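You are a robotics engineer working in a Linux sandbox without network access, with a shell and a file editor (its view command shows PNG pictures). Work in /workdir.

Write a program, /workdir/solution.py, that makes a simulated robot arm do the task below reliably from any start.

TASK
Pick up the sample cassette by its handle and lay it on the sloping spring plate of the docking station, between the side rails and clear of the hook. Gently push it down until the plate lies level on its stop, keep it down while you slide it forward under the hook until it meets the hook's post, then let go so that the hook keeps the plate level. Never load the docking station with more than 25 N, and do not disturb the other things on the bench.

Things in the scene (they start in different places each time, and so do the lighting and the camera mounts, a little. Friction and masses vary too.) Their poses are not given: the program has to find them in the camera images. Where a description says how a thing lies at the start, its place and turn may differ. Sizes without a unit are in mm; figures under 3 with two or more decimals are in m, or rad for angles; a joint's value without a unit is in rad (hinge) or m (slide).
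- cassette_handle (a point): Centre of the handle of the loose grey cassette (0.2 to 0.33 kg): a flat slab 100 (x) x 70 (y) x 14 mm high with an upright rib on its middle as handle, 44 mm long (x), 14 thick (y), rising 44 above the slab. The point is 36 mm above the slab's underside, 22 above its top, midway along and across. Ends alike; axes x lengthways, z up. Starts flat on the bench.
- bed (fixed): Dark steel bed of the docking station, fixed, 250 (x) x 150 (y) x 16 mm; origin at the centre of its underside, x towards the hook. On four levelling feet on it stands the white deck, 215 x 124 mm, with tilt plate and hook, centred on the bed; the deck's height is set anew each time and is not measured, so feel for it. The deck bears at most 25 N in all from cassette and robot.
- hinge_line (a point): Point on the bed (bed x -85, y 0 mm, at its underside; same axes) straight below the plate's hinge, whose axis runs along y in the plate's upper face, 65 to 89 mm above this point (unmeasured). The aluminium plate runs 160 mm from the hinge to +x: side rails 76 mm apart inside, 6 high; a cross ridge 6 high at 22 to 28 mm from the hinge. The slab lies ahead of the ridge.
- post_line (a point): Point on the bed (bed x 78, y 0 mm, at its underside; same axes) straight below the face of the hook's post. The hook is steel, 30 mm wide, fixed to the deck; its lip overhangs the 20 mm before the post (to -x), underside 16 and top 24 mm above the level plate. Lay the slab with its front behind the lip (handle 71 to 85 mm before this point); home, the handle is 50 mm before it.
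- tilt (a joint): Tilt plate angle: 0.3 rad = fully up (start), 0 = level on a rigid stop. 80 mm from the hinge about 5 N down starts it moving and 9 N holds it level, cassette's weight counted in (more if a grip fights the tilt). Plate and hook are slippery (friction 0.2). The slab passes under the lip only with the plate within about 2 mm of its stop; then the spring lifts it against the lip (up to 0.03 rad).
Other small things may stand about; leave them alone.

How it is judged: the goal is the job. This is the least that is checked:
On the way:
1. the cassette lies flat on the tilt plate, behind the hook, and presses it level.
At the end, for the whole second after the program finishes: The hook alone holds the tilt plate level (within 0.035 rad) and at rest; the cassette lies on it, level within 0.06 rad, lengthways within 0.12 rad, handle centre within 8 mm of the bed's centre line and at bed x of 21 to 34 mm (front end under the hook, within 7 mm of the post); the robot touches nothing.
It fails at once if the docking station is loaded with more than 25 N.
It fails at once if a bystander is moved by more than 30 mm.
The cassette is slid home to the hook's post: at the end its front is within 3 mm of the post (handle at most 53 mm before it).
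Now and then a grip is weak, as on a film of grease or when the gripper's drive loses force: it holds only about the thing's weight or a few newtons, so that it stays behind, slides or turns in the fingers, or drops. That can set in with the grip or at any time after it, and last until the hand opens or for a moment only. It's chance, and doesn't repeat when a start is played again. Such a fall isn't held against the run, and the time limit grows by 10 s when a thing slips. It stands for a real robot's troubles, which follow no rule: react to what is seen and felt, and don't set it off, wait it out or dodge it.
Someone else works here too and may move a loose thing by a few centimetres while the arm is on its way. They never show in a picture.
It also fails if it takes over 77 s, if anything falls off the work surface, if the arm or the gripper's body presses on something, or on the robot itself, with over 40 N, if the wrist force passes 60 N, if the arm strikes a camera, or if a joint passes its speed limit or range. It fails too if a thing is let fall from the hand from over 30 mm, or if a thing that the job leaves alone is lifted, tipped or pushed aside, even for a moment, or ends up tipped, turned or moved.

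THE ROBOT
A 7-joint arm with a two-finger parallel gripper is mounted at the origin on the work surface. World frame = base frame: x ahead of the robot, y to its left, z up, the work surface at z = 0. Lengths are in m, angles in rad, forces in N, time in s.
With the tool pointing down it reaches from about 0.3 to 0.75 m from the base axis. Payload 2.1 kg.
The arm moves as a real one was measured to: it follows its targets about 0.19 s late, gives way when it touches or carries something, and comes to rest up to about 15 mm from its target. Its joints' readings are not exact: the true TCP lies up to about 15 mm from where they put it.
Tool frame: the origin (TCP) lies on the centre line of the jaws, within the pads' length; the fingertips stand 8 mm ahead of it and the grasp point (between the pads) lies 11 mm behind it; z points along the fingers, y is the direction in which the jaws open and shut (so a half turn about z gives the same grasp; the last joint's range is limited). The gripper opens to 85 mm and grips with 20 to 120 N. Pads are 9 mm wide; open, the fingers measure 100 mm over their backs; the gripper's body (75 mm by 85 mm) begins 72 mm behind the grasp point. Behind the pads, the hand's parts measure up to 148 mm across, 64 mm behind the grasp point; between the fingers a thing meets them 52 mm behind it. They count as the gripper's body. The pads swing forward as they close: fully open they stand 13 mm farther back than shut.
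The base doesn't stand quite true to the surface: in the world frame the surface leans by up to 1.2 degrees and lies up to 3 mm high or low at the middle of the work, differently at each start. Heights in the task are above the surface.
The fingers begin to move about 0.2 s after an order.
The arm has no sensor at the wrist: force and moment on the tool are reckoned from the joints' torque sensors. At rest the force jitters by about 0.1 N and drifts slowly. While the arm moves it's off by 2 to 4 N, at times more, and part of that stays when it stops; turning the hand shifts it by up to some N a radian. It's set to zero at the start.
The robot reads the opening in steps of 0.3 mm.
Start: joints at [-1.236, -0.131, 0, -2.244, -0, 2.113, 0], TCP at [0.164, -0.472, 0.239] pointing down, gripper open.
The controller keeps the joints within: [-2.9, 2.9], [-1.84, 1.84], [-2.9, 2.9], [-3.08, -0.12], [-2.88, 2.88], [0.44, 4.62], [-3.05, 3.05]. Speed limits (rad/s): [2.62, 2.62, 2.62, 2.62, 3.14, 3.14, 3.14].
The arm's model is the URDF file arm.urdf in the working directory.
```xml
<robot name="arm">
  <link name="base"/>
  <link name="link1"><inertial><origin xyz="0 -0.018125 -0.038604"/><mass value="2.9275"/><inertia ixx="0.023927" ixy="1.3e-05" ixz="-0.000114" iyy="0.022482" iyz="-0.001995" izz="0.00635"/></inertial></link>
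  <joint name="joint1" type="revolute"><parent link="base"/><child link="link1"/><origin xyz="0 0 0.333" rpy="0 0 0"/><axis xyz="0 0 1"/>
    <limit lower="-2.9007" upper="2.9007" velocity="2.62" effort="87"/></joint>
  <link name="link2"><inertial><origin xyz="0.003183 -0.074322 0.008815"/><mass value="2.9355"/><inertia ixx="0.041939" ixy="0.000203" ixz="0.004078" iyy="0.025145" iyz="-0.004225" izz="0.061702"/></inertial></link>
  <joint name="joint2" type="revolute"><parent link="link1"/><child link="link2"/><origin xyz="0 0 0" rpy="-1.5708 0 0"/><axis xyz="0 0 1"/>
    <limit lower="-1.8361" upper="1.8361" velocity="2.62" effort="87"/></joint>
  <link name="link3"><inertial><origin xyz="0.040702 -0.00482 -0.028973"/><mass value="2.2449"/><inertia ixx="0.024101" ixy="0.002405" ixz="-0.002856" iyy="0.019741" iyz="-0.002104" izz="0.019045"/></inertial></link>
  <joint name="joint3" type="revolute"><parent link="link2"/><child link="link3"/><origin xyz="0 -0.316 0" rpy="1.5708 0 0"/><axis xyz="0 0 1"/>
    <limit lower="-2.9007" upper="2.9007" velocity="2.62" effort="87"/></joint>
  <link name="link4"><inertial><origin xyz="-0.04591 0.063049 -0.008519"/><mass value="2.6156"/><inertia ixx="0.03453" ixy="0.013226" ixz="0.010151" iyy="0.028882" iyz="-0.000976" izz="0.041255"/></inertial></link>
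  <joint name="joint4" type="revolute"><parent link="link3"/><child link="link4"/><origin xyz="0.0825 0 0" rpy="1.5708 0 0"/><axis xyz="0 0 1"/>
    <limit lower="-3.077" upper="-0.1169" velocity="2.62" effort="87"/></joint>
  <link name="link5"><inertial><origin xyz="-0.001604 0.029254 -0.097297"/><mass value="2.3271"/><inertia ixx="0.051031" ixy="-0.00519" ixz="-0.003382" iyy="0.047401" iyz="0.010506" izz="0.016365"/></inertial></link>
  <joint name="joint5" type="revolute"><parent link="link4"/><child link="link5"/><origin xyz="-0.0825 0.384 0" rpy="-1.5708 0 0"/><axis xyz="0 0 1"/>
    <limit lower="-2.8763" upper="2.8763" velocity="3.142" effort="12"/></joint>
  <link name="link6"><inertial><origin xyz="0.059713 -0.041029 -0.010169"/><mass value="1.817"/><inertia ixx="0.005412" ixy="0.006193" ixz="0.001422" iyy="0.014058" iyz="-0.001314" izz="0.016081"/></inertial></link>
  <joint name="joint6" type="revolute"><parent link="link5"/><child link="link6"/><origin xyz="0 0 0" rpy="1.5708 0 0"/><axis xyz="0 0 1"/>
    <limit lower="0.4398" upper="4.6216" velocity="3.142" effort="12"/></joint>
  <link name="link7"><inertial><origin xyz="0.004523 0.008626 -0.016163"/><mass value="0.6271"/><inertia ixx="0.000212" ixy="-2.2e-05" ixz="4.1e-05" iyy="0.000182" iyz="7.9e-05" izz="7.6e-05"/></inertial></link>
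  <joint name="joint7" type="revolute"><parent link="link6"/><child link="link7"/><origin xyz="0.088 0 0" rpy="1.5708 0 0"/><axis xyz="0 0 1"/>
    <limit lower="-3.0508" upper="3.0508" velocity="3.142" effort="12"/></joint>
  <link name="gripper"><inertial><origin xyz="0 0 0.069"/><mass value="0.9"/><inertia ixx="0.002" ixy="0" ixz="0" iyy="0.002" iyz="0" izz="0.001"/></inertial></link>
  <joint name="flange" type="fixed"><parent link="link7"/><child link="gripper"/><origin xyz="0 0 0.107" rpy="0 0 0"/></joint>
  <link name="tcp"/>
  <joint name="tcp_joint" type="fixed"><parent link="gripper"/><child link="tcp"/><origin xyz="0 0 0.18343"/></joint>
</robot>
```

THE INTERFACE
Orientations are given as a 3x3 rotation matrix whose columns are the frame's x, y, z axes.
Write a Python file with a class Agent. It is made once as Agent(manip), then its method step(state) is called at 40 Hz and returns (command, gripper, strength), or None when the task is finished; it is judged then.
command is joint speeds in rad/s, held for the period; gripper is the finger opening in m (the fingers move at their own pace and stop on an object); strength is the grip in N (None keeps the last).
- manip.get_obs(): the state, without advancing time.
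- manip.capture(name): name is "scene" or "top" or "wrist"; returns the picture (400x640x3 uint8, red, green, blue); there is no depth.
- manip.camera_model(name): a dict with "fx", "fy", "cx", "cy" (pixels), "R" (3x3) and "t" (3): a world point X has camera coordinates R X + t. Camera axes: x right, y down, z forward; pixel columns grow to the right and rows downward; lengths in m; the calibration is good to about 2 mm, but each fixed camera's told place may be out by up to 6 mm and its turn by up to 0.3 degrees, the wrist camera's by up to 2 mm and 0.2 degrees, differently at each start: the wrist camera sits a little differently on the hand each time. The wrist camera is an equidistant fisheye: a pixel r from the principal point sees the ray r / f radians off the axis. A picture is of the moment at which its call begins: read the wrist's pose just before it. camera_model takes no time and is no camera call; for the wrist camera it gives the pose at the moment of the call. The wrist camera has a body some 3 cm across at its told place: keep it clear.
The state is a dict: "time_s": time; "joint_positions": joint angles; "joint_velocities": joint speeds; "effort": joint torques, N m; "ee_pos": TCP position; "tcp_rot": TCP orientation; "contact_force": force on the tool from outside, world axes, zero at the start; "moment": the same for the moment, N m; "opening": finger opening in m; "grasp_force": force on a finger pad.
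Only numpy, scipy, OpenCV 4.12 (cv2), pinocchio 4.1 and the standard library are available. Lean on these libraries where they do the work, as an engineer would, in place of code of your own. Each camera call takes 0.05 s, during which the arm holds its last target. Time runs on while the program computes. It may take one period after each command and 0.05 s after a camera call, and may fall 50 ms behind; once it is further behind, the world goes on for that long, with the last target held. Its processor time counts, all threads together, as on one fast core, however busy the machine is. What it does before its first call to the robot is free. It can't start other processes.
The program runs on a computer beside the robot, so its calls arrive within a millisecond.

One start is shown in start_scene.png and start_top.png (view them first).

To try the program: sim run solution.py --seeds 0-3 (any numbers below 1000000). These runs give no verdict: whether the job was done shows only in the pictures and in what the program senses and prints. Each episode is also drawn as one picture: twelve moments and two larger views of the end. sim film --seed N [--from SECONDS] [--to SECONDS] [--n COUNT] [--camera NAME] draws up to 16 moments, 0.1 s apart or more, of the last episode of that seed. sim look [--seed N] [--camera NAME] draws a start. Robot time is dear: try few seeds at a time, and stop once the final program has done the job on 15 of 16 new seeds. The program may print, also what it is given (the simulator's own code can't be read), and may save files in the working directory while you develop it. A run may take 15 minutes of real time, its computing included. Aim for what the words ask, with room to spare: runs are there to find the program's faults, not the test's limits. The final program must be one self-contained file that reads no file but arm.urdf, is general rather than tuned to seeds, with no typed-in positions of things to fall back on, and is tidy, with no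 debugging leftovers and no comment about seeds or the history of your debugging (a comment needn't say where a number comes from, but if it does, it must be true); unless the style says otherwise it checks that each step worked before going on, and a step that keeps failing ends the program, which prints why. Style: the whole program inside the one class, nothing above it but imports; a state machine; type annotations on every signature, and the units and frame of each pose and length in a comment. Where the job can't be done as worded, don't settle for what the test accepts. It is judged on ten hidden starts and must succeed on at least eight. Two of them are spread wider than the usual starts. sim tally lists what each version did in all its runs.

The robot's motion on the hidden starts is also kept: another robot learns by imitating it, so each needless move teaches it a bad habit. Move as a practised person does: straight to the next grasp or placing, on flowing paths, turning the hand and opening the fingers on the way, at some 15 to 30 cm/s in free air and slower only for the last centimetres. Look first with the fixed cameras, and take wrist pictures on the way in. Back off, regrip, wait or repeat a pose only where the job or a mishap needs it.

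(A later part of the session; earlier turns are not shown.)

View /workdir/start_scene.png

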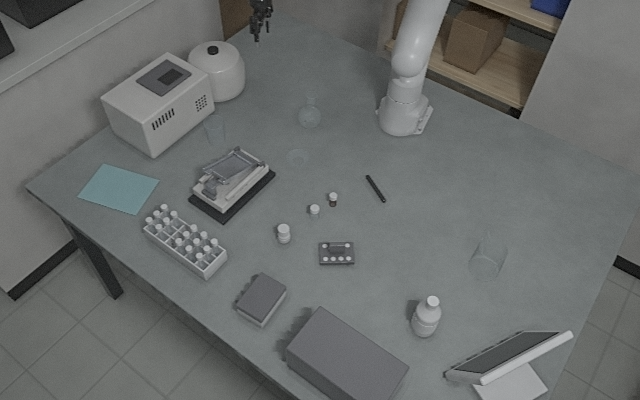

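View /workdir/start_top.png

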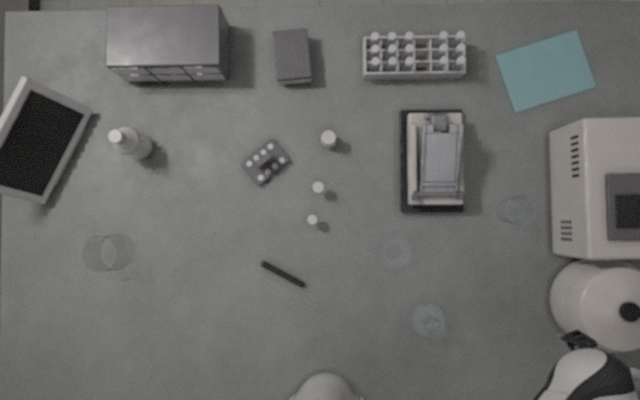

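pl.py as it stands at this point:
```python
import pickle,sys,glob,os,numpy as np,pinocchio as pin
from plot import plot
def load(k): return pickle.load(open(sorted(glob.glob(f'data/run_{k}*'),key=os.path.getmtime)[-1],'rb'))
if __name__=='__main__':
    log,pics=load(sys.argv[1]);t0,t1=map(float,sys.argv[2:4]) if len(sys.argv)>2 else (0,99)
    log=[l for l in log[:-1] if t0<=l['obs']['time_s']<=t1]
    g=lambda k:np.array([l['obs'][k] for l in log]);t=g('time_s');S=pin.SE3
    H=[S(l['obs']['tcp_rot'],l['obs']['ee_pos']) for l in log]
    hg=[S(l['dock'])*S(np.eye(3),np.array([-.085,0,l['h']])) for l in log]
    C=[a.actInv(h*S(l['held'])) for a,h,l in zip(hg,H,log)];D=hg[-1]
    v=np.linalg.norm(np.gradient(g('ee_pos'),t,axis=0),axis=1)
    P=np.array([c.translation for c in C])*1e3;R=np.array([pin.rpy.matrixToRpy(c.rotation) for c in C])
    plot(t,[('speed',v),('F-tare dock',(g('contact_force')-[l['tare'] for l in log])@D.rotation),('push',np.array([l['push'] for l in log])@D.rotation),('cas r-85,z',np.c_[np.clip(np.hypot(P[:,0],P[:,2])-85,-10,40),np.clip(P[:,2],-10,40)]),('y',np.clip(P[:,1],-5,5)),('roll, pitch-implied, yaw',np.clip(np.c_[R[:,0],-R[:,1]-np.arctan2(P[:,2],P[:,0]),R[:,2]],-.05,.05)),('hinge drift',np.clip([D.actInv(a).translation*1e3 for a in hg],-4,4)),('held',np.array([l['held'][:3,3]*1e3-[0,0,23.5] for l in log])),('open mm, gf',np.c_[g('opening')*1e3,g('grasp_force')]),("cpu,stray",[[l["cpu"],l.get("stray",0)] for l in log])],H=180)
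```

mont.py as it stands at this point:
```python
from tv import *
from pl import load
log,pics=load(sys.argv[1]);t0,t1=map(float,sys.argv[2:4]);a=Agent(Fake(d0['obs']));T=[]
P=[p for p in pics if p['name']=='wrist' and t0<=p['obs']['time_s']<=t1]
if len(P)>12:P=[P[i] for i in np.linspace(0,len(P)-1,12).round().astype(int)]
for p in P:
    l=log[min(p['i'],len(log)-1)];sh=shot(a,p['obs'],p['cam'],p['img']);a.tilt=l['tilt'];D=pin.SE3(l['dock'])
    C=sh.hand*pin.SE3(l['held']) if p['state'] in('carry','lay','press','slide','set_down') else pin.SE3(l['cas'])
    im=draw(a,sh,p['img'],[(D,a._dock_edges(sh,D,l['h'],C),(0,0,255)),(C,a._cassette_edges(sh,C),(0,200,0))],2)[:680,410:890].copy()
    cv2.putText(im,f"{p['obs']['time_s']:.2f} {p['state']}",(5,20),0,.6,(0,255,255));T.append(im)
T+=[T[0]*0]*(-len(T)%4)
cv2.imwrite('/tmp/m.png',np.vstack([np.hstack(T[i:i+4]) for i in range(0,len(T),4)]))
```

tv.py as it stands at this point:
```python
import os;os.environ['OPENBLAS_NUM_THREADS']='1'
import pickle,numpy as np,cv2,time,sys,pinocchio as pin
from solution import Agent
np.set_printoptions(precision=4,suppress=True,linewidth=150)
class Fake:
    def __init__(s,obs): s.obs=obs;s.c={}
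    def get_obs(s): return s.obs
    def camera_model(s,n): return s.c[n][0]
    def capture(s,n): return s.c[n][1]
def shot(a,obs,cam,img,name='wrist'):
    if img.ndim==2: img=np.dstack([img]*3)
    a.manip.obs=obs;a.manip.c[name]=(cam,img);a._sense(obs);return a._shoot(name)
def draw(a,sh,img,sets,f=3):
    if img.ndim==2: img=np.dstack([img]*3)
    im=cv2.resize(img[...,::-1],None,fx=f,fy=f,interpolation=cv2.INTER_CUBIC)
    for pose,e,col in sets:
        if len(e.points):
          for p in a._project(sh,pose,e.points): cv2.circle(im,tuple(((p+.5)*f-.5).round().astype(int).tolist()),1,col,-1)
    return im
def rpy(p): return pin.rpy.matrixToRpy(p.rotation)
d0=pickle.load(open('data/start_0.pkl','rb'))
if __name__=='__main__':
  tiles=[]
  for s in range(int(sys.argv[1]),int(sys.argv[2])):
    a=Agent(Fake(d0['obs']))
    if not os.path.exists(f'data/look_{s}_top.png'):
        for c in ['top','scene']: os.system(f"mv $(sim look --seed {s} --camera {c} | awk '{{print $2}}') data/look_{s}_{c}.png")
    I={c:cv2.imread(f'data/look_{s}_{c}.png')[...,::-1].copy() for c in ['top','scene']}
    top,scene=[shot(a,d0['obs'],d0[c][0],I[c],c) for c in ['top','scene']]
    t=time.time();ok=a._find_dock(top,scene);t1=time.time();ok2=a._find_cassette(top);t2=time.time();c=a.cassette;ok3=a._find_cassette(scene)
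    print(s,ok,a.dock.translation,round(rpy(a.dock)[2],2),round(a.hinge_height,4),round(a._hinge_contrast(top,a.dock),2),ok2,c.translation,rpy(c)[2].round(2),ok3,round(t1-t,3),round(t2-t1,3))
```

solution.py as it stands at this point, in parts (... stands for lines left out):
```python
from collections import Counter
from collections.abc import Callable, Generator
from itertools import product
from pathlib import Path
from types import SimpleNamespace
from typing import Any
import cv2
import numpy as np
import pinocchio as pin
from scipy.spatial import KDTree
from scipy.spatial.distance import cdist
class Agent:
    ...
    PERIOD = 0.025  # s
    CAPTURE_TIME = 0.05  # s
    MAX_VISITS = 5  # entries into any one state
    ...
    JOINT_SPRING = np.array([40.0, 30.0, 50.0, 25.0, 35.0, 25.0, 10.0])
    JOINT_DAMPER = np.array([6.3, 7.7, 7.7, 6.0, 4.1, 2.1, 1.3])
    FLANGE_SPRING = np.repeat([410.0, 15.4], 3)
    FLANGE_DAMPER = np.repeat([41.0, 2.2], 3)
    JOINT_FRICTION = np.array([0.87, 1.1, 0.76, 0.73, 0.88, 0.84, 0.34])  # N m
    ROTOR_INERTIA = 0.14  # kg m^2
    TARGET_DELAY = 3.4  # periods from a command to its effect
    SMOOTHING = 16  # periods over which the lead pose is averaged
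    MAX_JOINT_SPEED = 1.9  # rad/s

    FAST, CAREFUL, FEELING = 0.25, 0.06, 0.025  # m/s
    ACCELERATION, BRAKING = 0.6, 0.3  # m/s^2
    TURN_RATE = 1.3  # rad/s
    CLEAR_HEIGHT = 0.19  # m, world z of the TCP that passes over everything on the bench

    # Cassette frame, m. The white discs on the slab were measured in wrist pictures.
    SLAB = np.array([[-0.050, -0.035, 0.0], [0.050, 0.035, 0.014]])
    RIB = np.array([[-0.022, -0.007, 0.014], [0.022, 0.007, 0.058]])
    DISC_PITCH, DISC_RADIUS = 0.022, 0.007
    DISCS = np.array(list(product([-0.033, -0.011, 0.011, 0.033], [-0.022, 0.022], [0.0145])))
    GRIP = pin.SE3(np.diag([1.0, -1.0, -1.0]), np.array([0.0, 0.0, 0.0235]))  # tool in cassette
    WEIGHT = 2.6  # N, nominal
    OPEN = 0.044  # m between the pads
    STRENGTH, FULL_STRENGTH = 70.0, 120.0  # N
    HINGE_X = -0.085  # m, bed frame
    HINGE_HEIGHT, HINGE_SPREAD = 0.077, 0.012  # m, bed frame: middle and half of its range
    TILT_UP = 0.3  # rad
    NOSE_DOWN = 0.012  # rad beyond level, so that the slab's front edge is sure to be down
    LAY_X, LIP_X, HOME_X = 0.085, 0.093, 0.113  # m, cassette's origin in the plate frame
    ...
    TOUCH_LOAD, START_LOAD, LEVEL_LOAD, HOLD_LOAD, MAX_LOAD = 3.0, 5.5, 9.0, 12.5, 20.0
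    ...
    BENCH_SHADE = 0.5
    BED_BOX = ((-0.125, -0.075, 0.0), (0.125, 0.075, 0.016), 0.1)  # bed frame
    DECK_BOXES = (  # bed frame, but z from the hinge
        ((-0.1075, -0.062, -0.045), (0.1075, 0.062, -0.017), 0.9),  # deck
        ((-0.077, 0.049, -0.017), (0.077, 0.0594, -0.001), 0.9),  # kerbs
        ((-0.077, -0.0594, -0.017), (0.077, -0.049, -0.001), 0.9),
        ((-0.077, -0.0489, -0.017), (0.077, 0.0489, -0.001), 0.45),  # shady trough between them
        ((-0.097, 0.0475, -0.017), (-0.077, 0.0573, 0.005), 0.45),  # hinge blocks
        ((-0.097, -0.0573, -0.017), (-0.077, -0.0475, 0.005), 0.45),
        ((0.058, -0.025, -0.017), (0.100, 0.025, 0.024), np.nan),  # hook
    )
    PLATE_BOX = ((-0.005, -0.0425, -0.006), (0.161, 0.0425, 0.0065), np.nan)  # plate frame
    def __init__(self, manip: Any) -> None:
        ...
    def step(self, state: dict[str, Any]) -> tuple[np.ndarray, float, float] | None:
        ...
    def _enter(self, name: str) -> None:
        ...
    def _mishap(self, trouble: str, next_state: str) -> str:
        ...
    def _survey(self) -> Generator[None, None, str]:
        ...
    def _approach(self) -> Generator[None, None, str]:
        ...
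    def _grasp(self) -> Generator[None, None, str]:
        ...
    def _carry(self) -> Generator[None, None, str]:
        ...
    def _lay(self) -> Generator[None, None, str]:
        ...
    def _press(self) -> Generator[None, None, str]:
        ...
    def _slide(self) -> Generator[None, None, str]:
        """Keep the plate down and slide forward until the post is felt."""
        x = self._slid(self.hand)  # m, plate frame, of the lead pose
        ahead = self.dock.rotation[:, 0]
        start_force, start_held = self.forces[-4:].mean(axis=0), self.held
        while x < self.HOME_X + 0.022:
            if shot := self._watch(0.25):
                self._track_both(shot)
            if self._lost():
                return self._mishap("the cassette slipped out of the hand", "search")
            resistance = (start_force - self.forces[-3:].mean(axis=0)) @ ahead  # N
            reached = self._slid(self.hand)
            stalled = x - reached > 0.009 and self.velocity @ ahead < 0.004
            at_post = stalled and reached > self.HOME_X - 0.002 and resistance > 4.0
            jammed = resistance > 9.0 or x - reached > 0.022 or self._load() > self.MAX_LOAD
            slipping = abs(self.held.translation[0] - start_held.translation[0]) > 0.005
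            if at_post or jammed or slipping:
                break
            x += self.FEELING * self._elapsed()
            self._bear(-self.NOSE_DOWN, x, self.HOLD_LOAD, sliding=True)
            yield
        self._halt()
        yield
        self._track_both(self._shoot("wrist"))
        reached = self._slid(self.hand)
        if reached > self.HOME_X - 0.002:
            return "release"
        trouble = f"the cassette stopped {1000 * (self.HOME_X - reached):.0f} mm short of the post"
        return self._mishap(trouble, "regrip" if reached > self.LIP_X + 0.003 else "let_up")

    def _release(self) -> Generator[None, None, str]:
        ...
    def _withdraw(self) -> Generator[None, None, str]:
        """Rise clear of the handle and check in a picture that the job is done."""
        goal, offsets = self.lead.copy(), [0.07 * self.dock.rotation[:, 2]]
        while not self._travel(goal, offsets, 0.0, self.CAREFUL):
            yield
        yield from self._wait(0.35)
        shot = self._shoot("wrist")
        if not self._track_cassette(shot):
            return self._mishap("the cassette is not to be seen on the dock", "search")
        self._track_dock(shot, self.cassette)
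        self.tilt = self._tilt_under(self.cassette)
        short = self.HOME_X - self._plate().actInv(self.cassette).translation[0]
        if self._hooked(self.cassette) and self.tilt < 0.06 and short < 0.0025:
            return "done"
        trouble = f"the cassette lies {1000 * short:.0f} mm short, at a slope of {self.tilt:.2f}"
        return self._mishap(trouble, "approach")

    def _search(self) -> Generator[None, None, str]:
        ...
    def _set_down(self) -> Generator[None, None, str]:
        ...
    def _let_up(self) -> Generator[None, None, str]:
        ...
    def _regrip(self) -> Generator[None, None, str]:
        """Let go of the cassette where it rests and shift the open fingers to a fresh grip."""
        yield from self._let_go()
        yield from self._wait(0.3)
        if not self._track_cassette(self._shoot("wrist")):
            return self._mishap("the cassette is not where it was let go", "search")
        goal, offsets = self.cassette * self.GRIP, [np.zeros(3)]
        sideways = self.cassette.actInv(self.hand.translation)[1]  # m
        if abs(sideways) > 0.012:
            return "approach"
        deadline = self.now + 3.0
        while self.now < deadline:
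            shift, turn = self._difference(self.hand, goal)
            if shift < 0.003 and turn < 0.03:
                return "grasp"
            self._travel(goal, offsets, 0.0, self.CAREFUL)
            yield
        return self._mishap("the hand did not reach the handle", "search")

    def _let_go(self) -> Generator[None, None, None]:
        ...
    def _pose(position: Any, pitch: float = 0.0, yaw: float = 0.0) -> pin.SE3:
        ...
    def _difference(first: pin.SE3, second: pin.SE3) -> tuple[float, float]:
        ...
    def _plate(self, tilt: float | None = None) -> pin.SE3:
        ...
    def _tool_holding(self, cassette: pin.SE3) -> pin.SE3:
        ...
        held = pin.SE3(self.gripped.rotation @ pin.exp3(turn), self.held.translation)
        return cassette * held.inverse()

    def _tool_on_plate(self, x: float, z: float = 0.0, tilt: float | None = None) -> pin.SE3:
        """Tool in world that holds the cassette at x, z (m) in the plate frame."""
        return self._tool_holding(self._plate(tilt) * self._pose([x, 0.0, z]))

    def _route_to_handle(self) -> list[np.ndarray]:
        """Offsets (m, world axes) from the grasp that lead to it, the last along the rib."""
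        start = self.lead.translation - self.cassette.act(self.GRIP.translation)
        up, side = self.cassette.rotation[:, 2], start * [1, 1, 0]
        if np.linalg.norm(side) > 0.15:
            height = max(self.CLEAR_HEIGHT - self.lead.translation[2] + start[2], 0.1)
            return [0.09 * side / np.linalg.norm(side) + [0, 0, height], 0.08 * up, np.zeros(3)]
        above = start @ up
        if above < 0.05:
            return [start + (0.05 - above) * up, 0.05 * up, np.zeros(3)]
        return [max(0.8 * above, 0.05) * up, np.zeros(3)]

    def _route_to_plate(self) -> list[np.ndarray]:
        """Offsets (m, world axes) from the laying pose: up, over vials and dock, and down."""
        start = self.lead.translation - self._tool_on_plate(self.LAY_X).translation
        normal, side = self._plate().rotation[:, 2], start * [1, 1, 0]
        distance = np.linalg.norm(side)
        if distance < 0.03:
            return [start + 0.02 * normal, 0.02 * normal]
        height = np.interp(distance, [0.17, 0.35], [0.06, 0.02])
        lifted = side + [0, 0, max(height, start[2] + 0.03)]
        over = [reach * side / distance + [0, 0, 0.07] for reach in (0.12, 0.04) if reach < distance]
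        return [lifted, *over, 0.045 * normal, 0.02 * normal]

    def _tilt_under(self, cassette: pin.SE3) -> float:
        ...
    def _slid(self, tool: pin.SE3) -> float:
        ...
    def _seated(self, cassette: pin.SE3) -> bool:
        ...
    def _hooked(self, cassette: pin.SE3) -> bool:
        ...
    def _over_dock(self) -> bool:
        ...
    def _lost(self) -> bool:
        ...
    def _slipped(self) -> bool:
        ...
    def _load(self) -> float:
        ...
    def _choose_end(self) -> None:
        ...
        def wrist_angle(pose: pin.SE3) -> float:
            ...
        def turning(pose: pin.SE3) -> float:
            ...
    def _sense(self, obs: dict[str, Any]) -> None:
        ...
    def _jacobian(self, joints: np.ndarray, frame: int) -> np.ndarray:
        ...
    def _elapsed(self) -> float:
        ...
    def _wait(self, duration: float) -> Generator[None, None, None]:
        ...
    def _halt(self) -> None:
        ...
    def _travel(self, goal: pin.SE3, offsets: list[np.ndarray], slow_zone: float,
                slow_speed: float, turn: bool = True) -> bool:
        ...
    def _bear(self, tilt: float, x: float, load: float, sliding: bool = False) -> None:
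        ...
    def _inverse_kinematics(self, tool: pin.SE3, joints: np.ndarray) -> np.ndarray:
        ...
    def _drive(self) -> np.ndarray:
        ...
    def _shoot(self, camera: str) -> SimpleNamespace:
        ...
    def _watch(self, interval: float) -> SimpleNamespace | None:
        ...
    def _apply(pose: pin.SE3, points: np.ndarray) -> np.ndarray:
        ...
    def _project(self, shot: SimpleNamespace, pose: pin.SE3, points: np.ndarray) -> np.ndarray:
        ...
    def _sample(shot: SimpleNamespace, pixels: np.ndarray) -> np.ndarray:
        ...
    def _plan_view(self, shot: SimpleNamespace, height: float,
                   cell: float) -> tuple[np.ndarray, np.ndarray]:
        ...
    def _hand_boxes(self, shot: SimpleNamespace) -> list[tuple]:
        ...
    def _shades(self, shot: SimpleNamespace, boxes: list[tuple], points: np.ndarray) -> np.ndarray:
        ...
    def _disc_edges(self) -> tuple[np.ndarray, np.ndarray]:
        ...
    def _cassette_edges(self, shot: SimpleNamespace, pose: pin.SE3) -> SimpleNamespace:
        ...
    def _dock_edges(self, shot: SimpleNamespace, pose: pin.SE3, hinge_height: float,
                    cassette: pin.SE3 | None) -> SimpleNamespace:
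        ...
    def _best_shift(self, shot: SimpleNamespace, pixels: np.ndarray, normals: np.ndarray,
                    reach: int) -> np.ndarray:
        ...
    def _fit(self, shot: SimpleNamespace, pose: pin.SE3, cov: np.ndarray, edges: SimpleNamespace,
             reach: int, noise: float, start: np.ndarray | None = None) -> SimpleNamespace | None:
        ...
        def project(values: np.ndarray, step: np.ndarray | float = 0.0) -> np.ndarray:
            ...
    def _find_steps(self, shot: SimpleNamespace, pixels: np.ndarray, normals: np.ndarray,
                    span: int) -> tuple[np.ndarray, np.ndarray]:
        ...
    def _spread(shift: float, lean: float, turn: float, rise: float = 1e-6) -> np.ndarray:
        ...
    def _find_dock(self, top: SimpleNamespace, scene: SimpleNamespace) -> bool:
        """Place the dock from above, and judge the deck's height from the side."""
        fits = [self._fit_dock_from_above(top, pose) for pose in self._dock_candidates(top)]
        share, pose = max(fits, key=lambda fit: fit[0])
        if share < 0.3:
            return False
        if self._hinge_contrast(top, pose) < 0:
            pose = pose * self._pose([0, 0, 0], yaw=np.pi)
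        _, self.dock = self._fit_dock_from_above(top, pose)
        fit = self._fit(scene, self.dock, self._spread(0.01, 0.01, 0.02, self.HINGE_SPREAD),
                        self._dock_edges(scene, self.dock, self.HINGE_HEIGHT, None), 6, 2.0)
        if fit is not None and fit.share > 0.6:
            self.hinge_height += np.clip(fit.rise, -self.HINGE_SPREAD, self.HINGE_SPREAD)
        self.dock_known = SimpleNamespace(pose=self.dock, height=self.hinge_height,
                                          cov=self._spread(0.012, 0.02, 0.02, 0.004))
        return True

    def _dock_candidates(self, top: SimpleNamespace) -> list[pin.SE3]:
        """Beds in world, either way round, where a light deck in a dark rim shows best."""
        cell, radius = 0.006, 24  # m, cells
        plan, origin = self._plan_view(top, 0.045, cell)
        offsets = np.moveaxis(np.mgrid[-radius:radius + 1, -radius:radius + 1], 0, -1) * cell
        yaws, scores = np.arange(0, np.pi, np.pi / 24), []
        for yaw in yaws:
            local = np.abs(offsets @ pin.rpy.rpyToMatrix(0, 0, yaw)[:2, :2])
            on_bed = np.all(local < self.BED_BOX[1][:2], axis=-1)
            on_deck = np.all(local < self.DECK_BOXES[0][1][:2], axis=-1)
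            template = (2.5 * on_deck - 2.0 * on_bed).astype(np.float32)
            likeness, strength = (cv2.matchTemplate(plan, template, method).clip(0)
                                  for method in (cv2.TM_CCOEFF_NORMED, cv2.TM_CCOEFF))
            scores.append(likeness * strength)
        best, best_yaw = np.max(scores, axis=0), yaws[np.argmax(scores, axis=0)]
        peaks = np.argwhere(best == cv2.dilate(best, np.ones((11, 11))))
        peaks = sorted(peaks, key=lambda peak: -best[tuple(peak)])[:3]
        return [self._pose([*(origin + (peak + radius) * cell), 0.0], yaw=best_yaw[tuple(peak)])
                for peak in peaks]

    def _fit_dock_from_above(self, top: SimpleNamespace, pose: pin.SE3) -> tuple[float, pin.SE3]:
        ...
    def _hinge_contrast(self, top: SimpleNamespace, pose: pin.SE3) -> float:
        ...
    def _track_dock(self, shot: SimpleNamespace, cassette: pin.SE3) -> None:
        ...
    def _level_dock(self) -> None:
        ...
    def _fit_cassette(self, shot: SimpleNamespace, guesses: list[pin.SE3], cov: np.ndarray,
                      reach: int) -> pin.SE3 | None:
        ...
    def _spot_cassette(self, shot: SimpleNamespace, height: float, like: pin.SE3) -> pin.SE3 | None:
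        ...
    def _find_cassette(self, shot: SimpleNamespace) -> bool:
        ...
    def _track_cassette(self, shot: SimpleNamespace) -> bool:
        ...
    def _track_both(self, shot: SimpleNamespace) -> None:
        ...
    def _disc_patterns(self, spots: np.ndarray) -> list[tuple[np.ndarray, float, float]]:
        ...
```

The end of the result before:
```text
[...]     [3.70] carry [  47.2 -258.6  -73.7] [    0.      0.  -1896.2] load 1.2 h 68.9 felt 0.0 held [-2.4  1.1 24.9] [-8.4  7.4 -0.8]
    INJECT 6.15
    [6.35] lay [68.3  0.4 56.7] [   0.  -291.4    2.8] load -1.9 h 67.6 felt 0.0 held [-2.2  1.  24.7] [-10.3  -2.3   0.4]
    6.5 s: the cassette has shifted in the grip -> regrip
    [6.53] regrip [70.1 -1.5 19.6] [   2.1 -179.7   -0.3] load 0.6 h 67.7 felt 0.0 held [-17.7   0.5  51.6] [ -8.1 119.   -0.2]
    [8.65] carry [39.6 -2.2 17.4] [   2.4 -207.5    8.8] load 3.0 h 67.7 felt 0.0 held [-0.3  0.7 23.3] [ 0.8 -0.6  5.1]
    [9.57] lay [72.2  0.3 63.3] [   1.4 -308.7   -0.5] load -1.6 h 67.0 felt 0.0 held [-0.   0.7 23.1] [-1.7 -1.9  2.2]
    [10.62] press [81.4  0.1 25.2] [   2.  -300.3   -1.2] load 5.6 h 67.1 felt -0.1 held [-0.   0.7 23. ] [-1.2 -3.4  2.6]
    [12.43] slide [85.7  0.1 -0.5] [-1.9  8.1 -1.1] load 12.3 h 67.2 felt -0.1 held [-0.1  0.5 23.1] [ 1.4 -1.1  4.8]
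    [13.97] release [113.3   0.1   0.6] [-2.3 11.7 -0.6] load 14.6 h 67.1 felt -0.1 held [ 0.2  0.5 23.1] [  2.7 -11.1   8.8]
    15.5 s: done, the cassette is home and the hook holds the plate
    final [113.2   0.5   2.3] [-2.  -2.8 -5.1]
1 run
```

```bash
cd /workdir; python3 pl.py 523 4 9; cp /tmp/z.png /tmp/z2.png; python3 mont.py 537 5 9; cp /tmp/m.png /tmp/m2.png; python3 mont.py 531 6 9.2; sim film --seed 12 --from 5.2 --to 10 --n 12
```

View /tmp/m2.png

View /tmp/m.png

```text
picture: /workdir/pics/part_0_12.png
```

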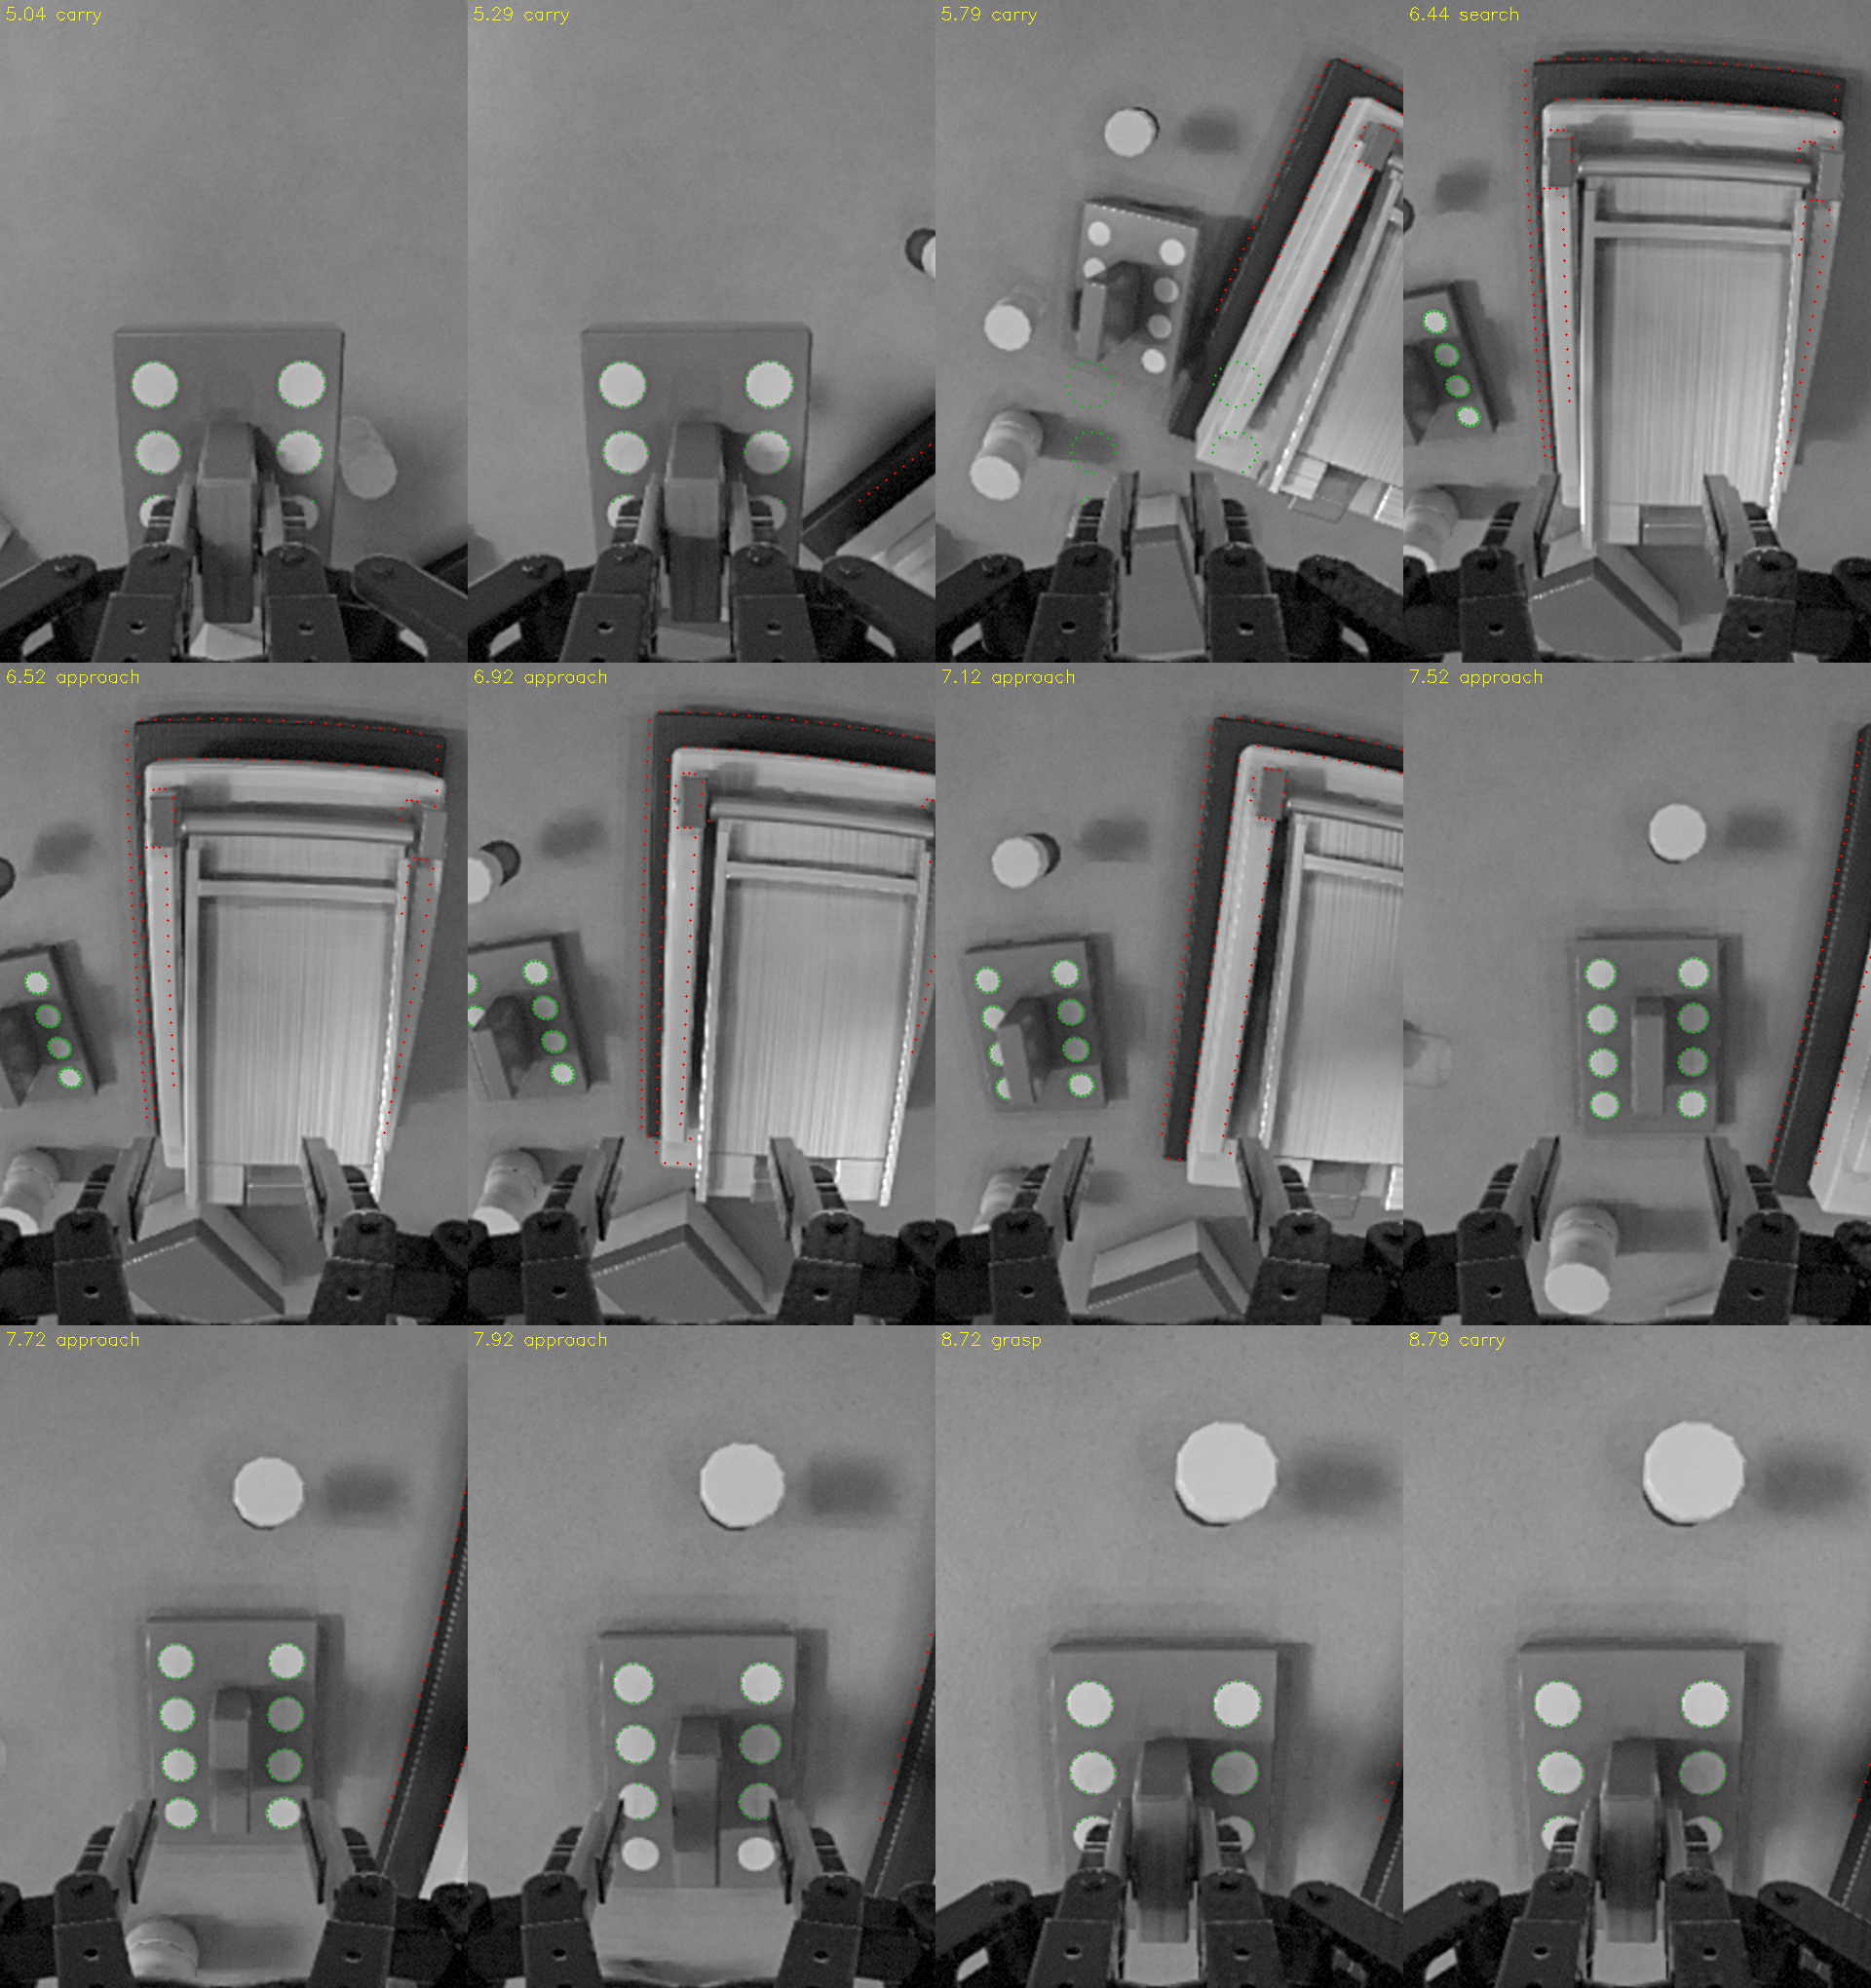

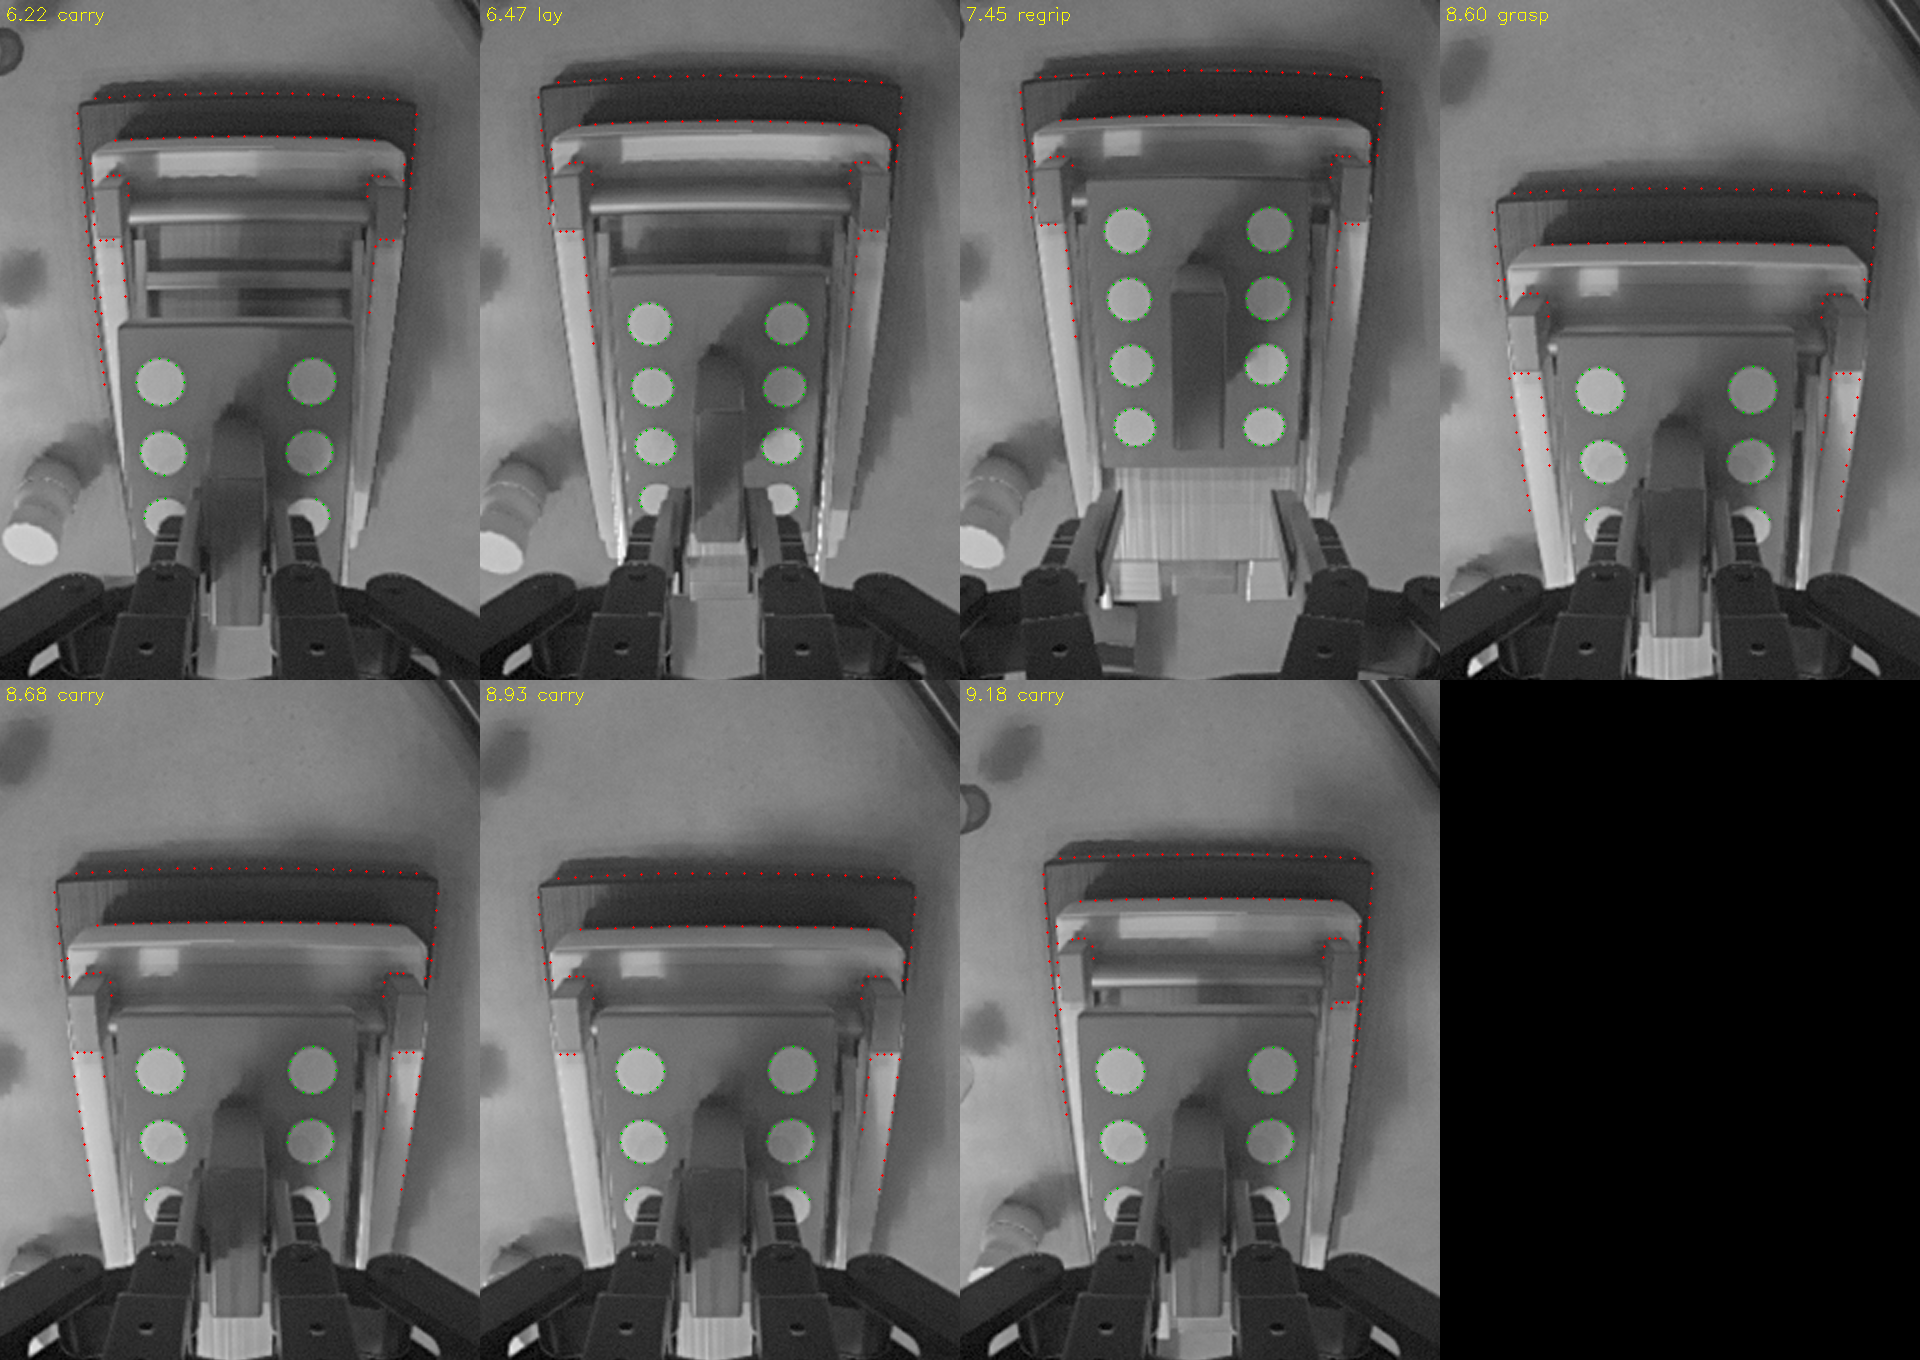

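```bash
cd /workdir; python3 - <<'E'
s=open('solution.py').read()
def rep(a,b):
    global s
    assert s.count(a)==1,(s.count(a),a); s=s.replace(a,b)
def between(a,b,new):
    global s
    i=s.index(a);j=s.index(b,i);s=s[:i]+new+s[j:]
between("    def _route_to_handle","    def _route_to_plate",'''    def _route_to_handle(self) -> list[np.ndarray]:
        """Offsets (m, world axes) from the grasp that lead to it, the last along the rib."""
        goal = self.cassette.act(self.GRIP.translation)
        start = self.lead.translation - goal
        up, side = self.cassette.rotation[:, 2], start * [1, 1, 0]
        distance, above = np.linalg.norm(side), start @ up
        if above < 0.05:
            return [start + (0.06 - above) * up, 0.06 * up, np.zeros(3)]
        if distance < 0.15:
            return [max(above - 0.02 * (distance < 0.05), 0.05) * up, np.zeros(3)]
        over = 0.09 * side / distance + [0, 0, max(self.CLEAR_HEIGHT - goal[2], 0.1)]
        route = [over, 0.08 * up, np.zeros(3)]
        nearest = min(goal + np.linspace(start, over, 21), key=lambda p: np.hypot(*p[:2]))
        if (stretch := self.INNER_REACH / np.hypot(*nearest[:2])) > 1.0:
            route.insert(0, nearest * [stretch + 0.05, stretch + 0.05, 1.0] - goal)
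        return route

''')
rep("    CLEAR_HEIGHT =","    INNER_REACH = 0.3  # m from the base axis\n    CLEAR_HEIGHT =")
rep('''        if abs(sideways) > 0.012:
''','''        if abs(sideways) > 0.012 or self._difference(self.hand, goal)[0] > 0.03:
''')
rep("        if reached > self.HOME_X - 0.002:\n            return","        if reached > self.HOME_X - (0.002 if at_post else 0.001):\n            return")
rep("        while x < self.HOME_X + 0.022:","        at_post = False\n        while x < self.HOME_X + 0.022:")
rep("short < 0.0025","short < 0.0022")
between("        fits = [self._fit_dock_from_above","        if self._hinge_contrast",'''        fits = [(*self._fit_dock_from_above(top, pose), score)
                for pose, score in self._dock_candidates(top)]
        self.fits = np.array([[f[0], f[2]] for f in fits]).ravel()
        share, pose, _ = max(fits, key=lambda fit: fit[0] * fit[2])
        if share < 0.25:
            return False
''')
rep("-> list[pin.SE3]:\n        \"\"\"Beds in world, either way round, where a light deck in a dark rim shows best.","-> list[tuple[pin.SE3, float]]:\n        \"\"\"Beds in world, either way round, and how well a light deck in a dark rim shows there.")
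rep('''        return [self._pose([*(origin + (peak + radius) * cell), 0.0], yaw=best_yaw[tuple(peak)])
                for peak in peaks]''','''        return [(self._pose([*(origin + (peak + radius) * cell), 0.0], yaw=best_yaw[tuple(peak)]),
                 np.sqrt(best[tuple(peak)])) for peak in peaks]''')
open('solution.py','w').write(s)
s=open('tv.py').read().replace("round(a._hinge_contrast","a.fits.round(2),round(a._hinge_contrast");open('tv.py','w').write(s)
E
python3 tv.py 0 260 > /tmp/o; python3 - <<'E'
import re,numpy as np
A=[]
for l in open('/tmp/o'):
    m=re.match(r'(\d+) (\w+) \[(.*?)\] (\S+) \S+ \[(.*?)\] (\S+) (\w+) \[(.*?)\]',l); f=np.array(m[5].split(),float).reshape(-1,2);p=f.prod(1)
    A.append([*map(float,m[3].split()[:2]),float(m[4]),*map(float,m[8].split()[:2])])
    if m[2]!='True' or abs(float(m[4]))>.3 or f[0,0]<.5 or p[1:].max()>.55*p[0] or float(m[6])<.45 or m[7]!='True': print(l,end='')
A=np.array(A);print(A.min(0),A.max(0),np.hypot(*A[:,3:].T).max(),np.linalg.norm(A[:,:2]-A[:,3:],axis=1).min())
E
```

```text
15 True [ 0.6034 -0.2267  0.    ] -0.25 0.0876 [0.45 9.23 0.19 7.25 0.08 6.07] 0.78 True [ 0.4523  0.2018 -0.0001] -0.47 True 0.042 0.013
70 True [ 0.4667 -0.2397  0.    ] 0.22 0.0788 [ 0.45 10.3   0.18  7.01  0.18  4.91] 0.79 True [ 0.628   0.1669 -0.    ] -1.16 True 0.043 0.011
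174 True [0.4804 0.2731 0.    ] -0.03 0.077 [0.3  8.12 0.61 7.62 0.1  5.59] 0.8 True [ 0.6479 -0.2149 -0.0001] -0.91 True 0.044 0.011
239 True [ 0.4353 -0.3174  0.    ] -0.06 0.0699 [0.14 8.88 0.25 8.65 0.65 7.71] 0.96 True [0.5804 0.1667 0.0001] -0.94 True 0.043 0.01
245 True [0.461  0.2109 0.    ] -0.21 0.0773 [ 0.77 11.49  0.23  7.11  0.23  5.27] 0.44 True [ 0.5601 -0.1266  0.0001] 0.17 True 0.042 0.013
[ 0.3861 -0.3255 -0.27    0.3971 -0.3612] [0.6472 0.3282 0.26   0.7086 0.3508] 0.7294684640202069 0.15835883303434642
```

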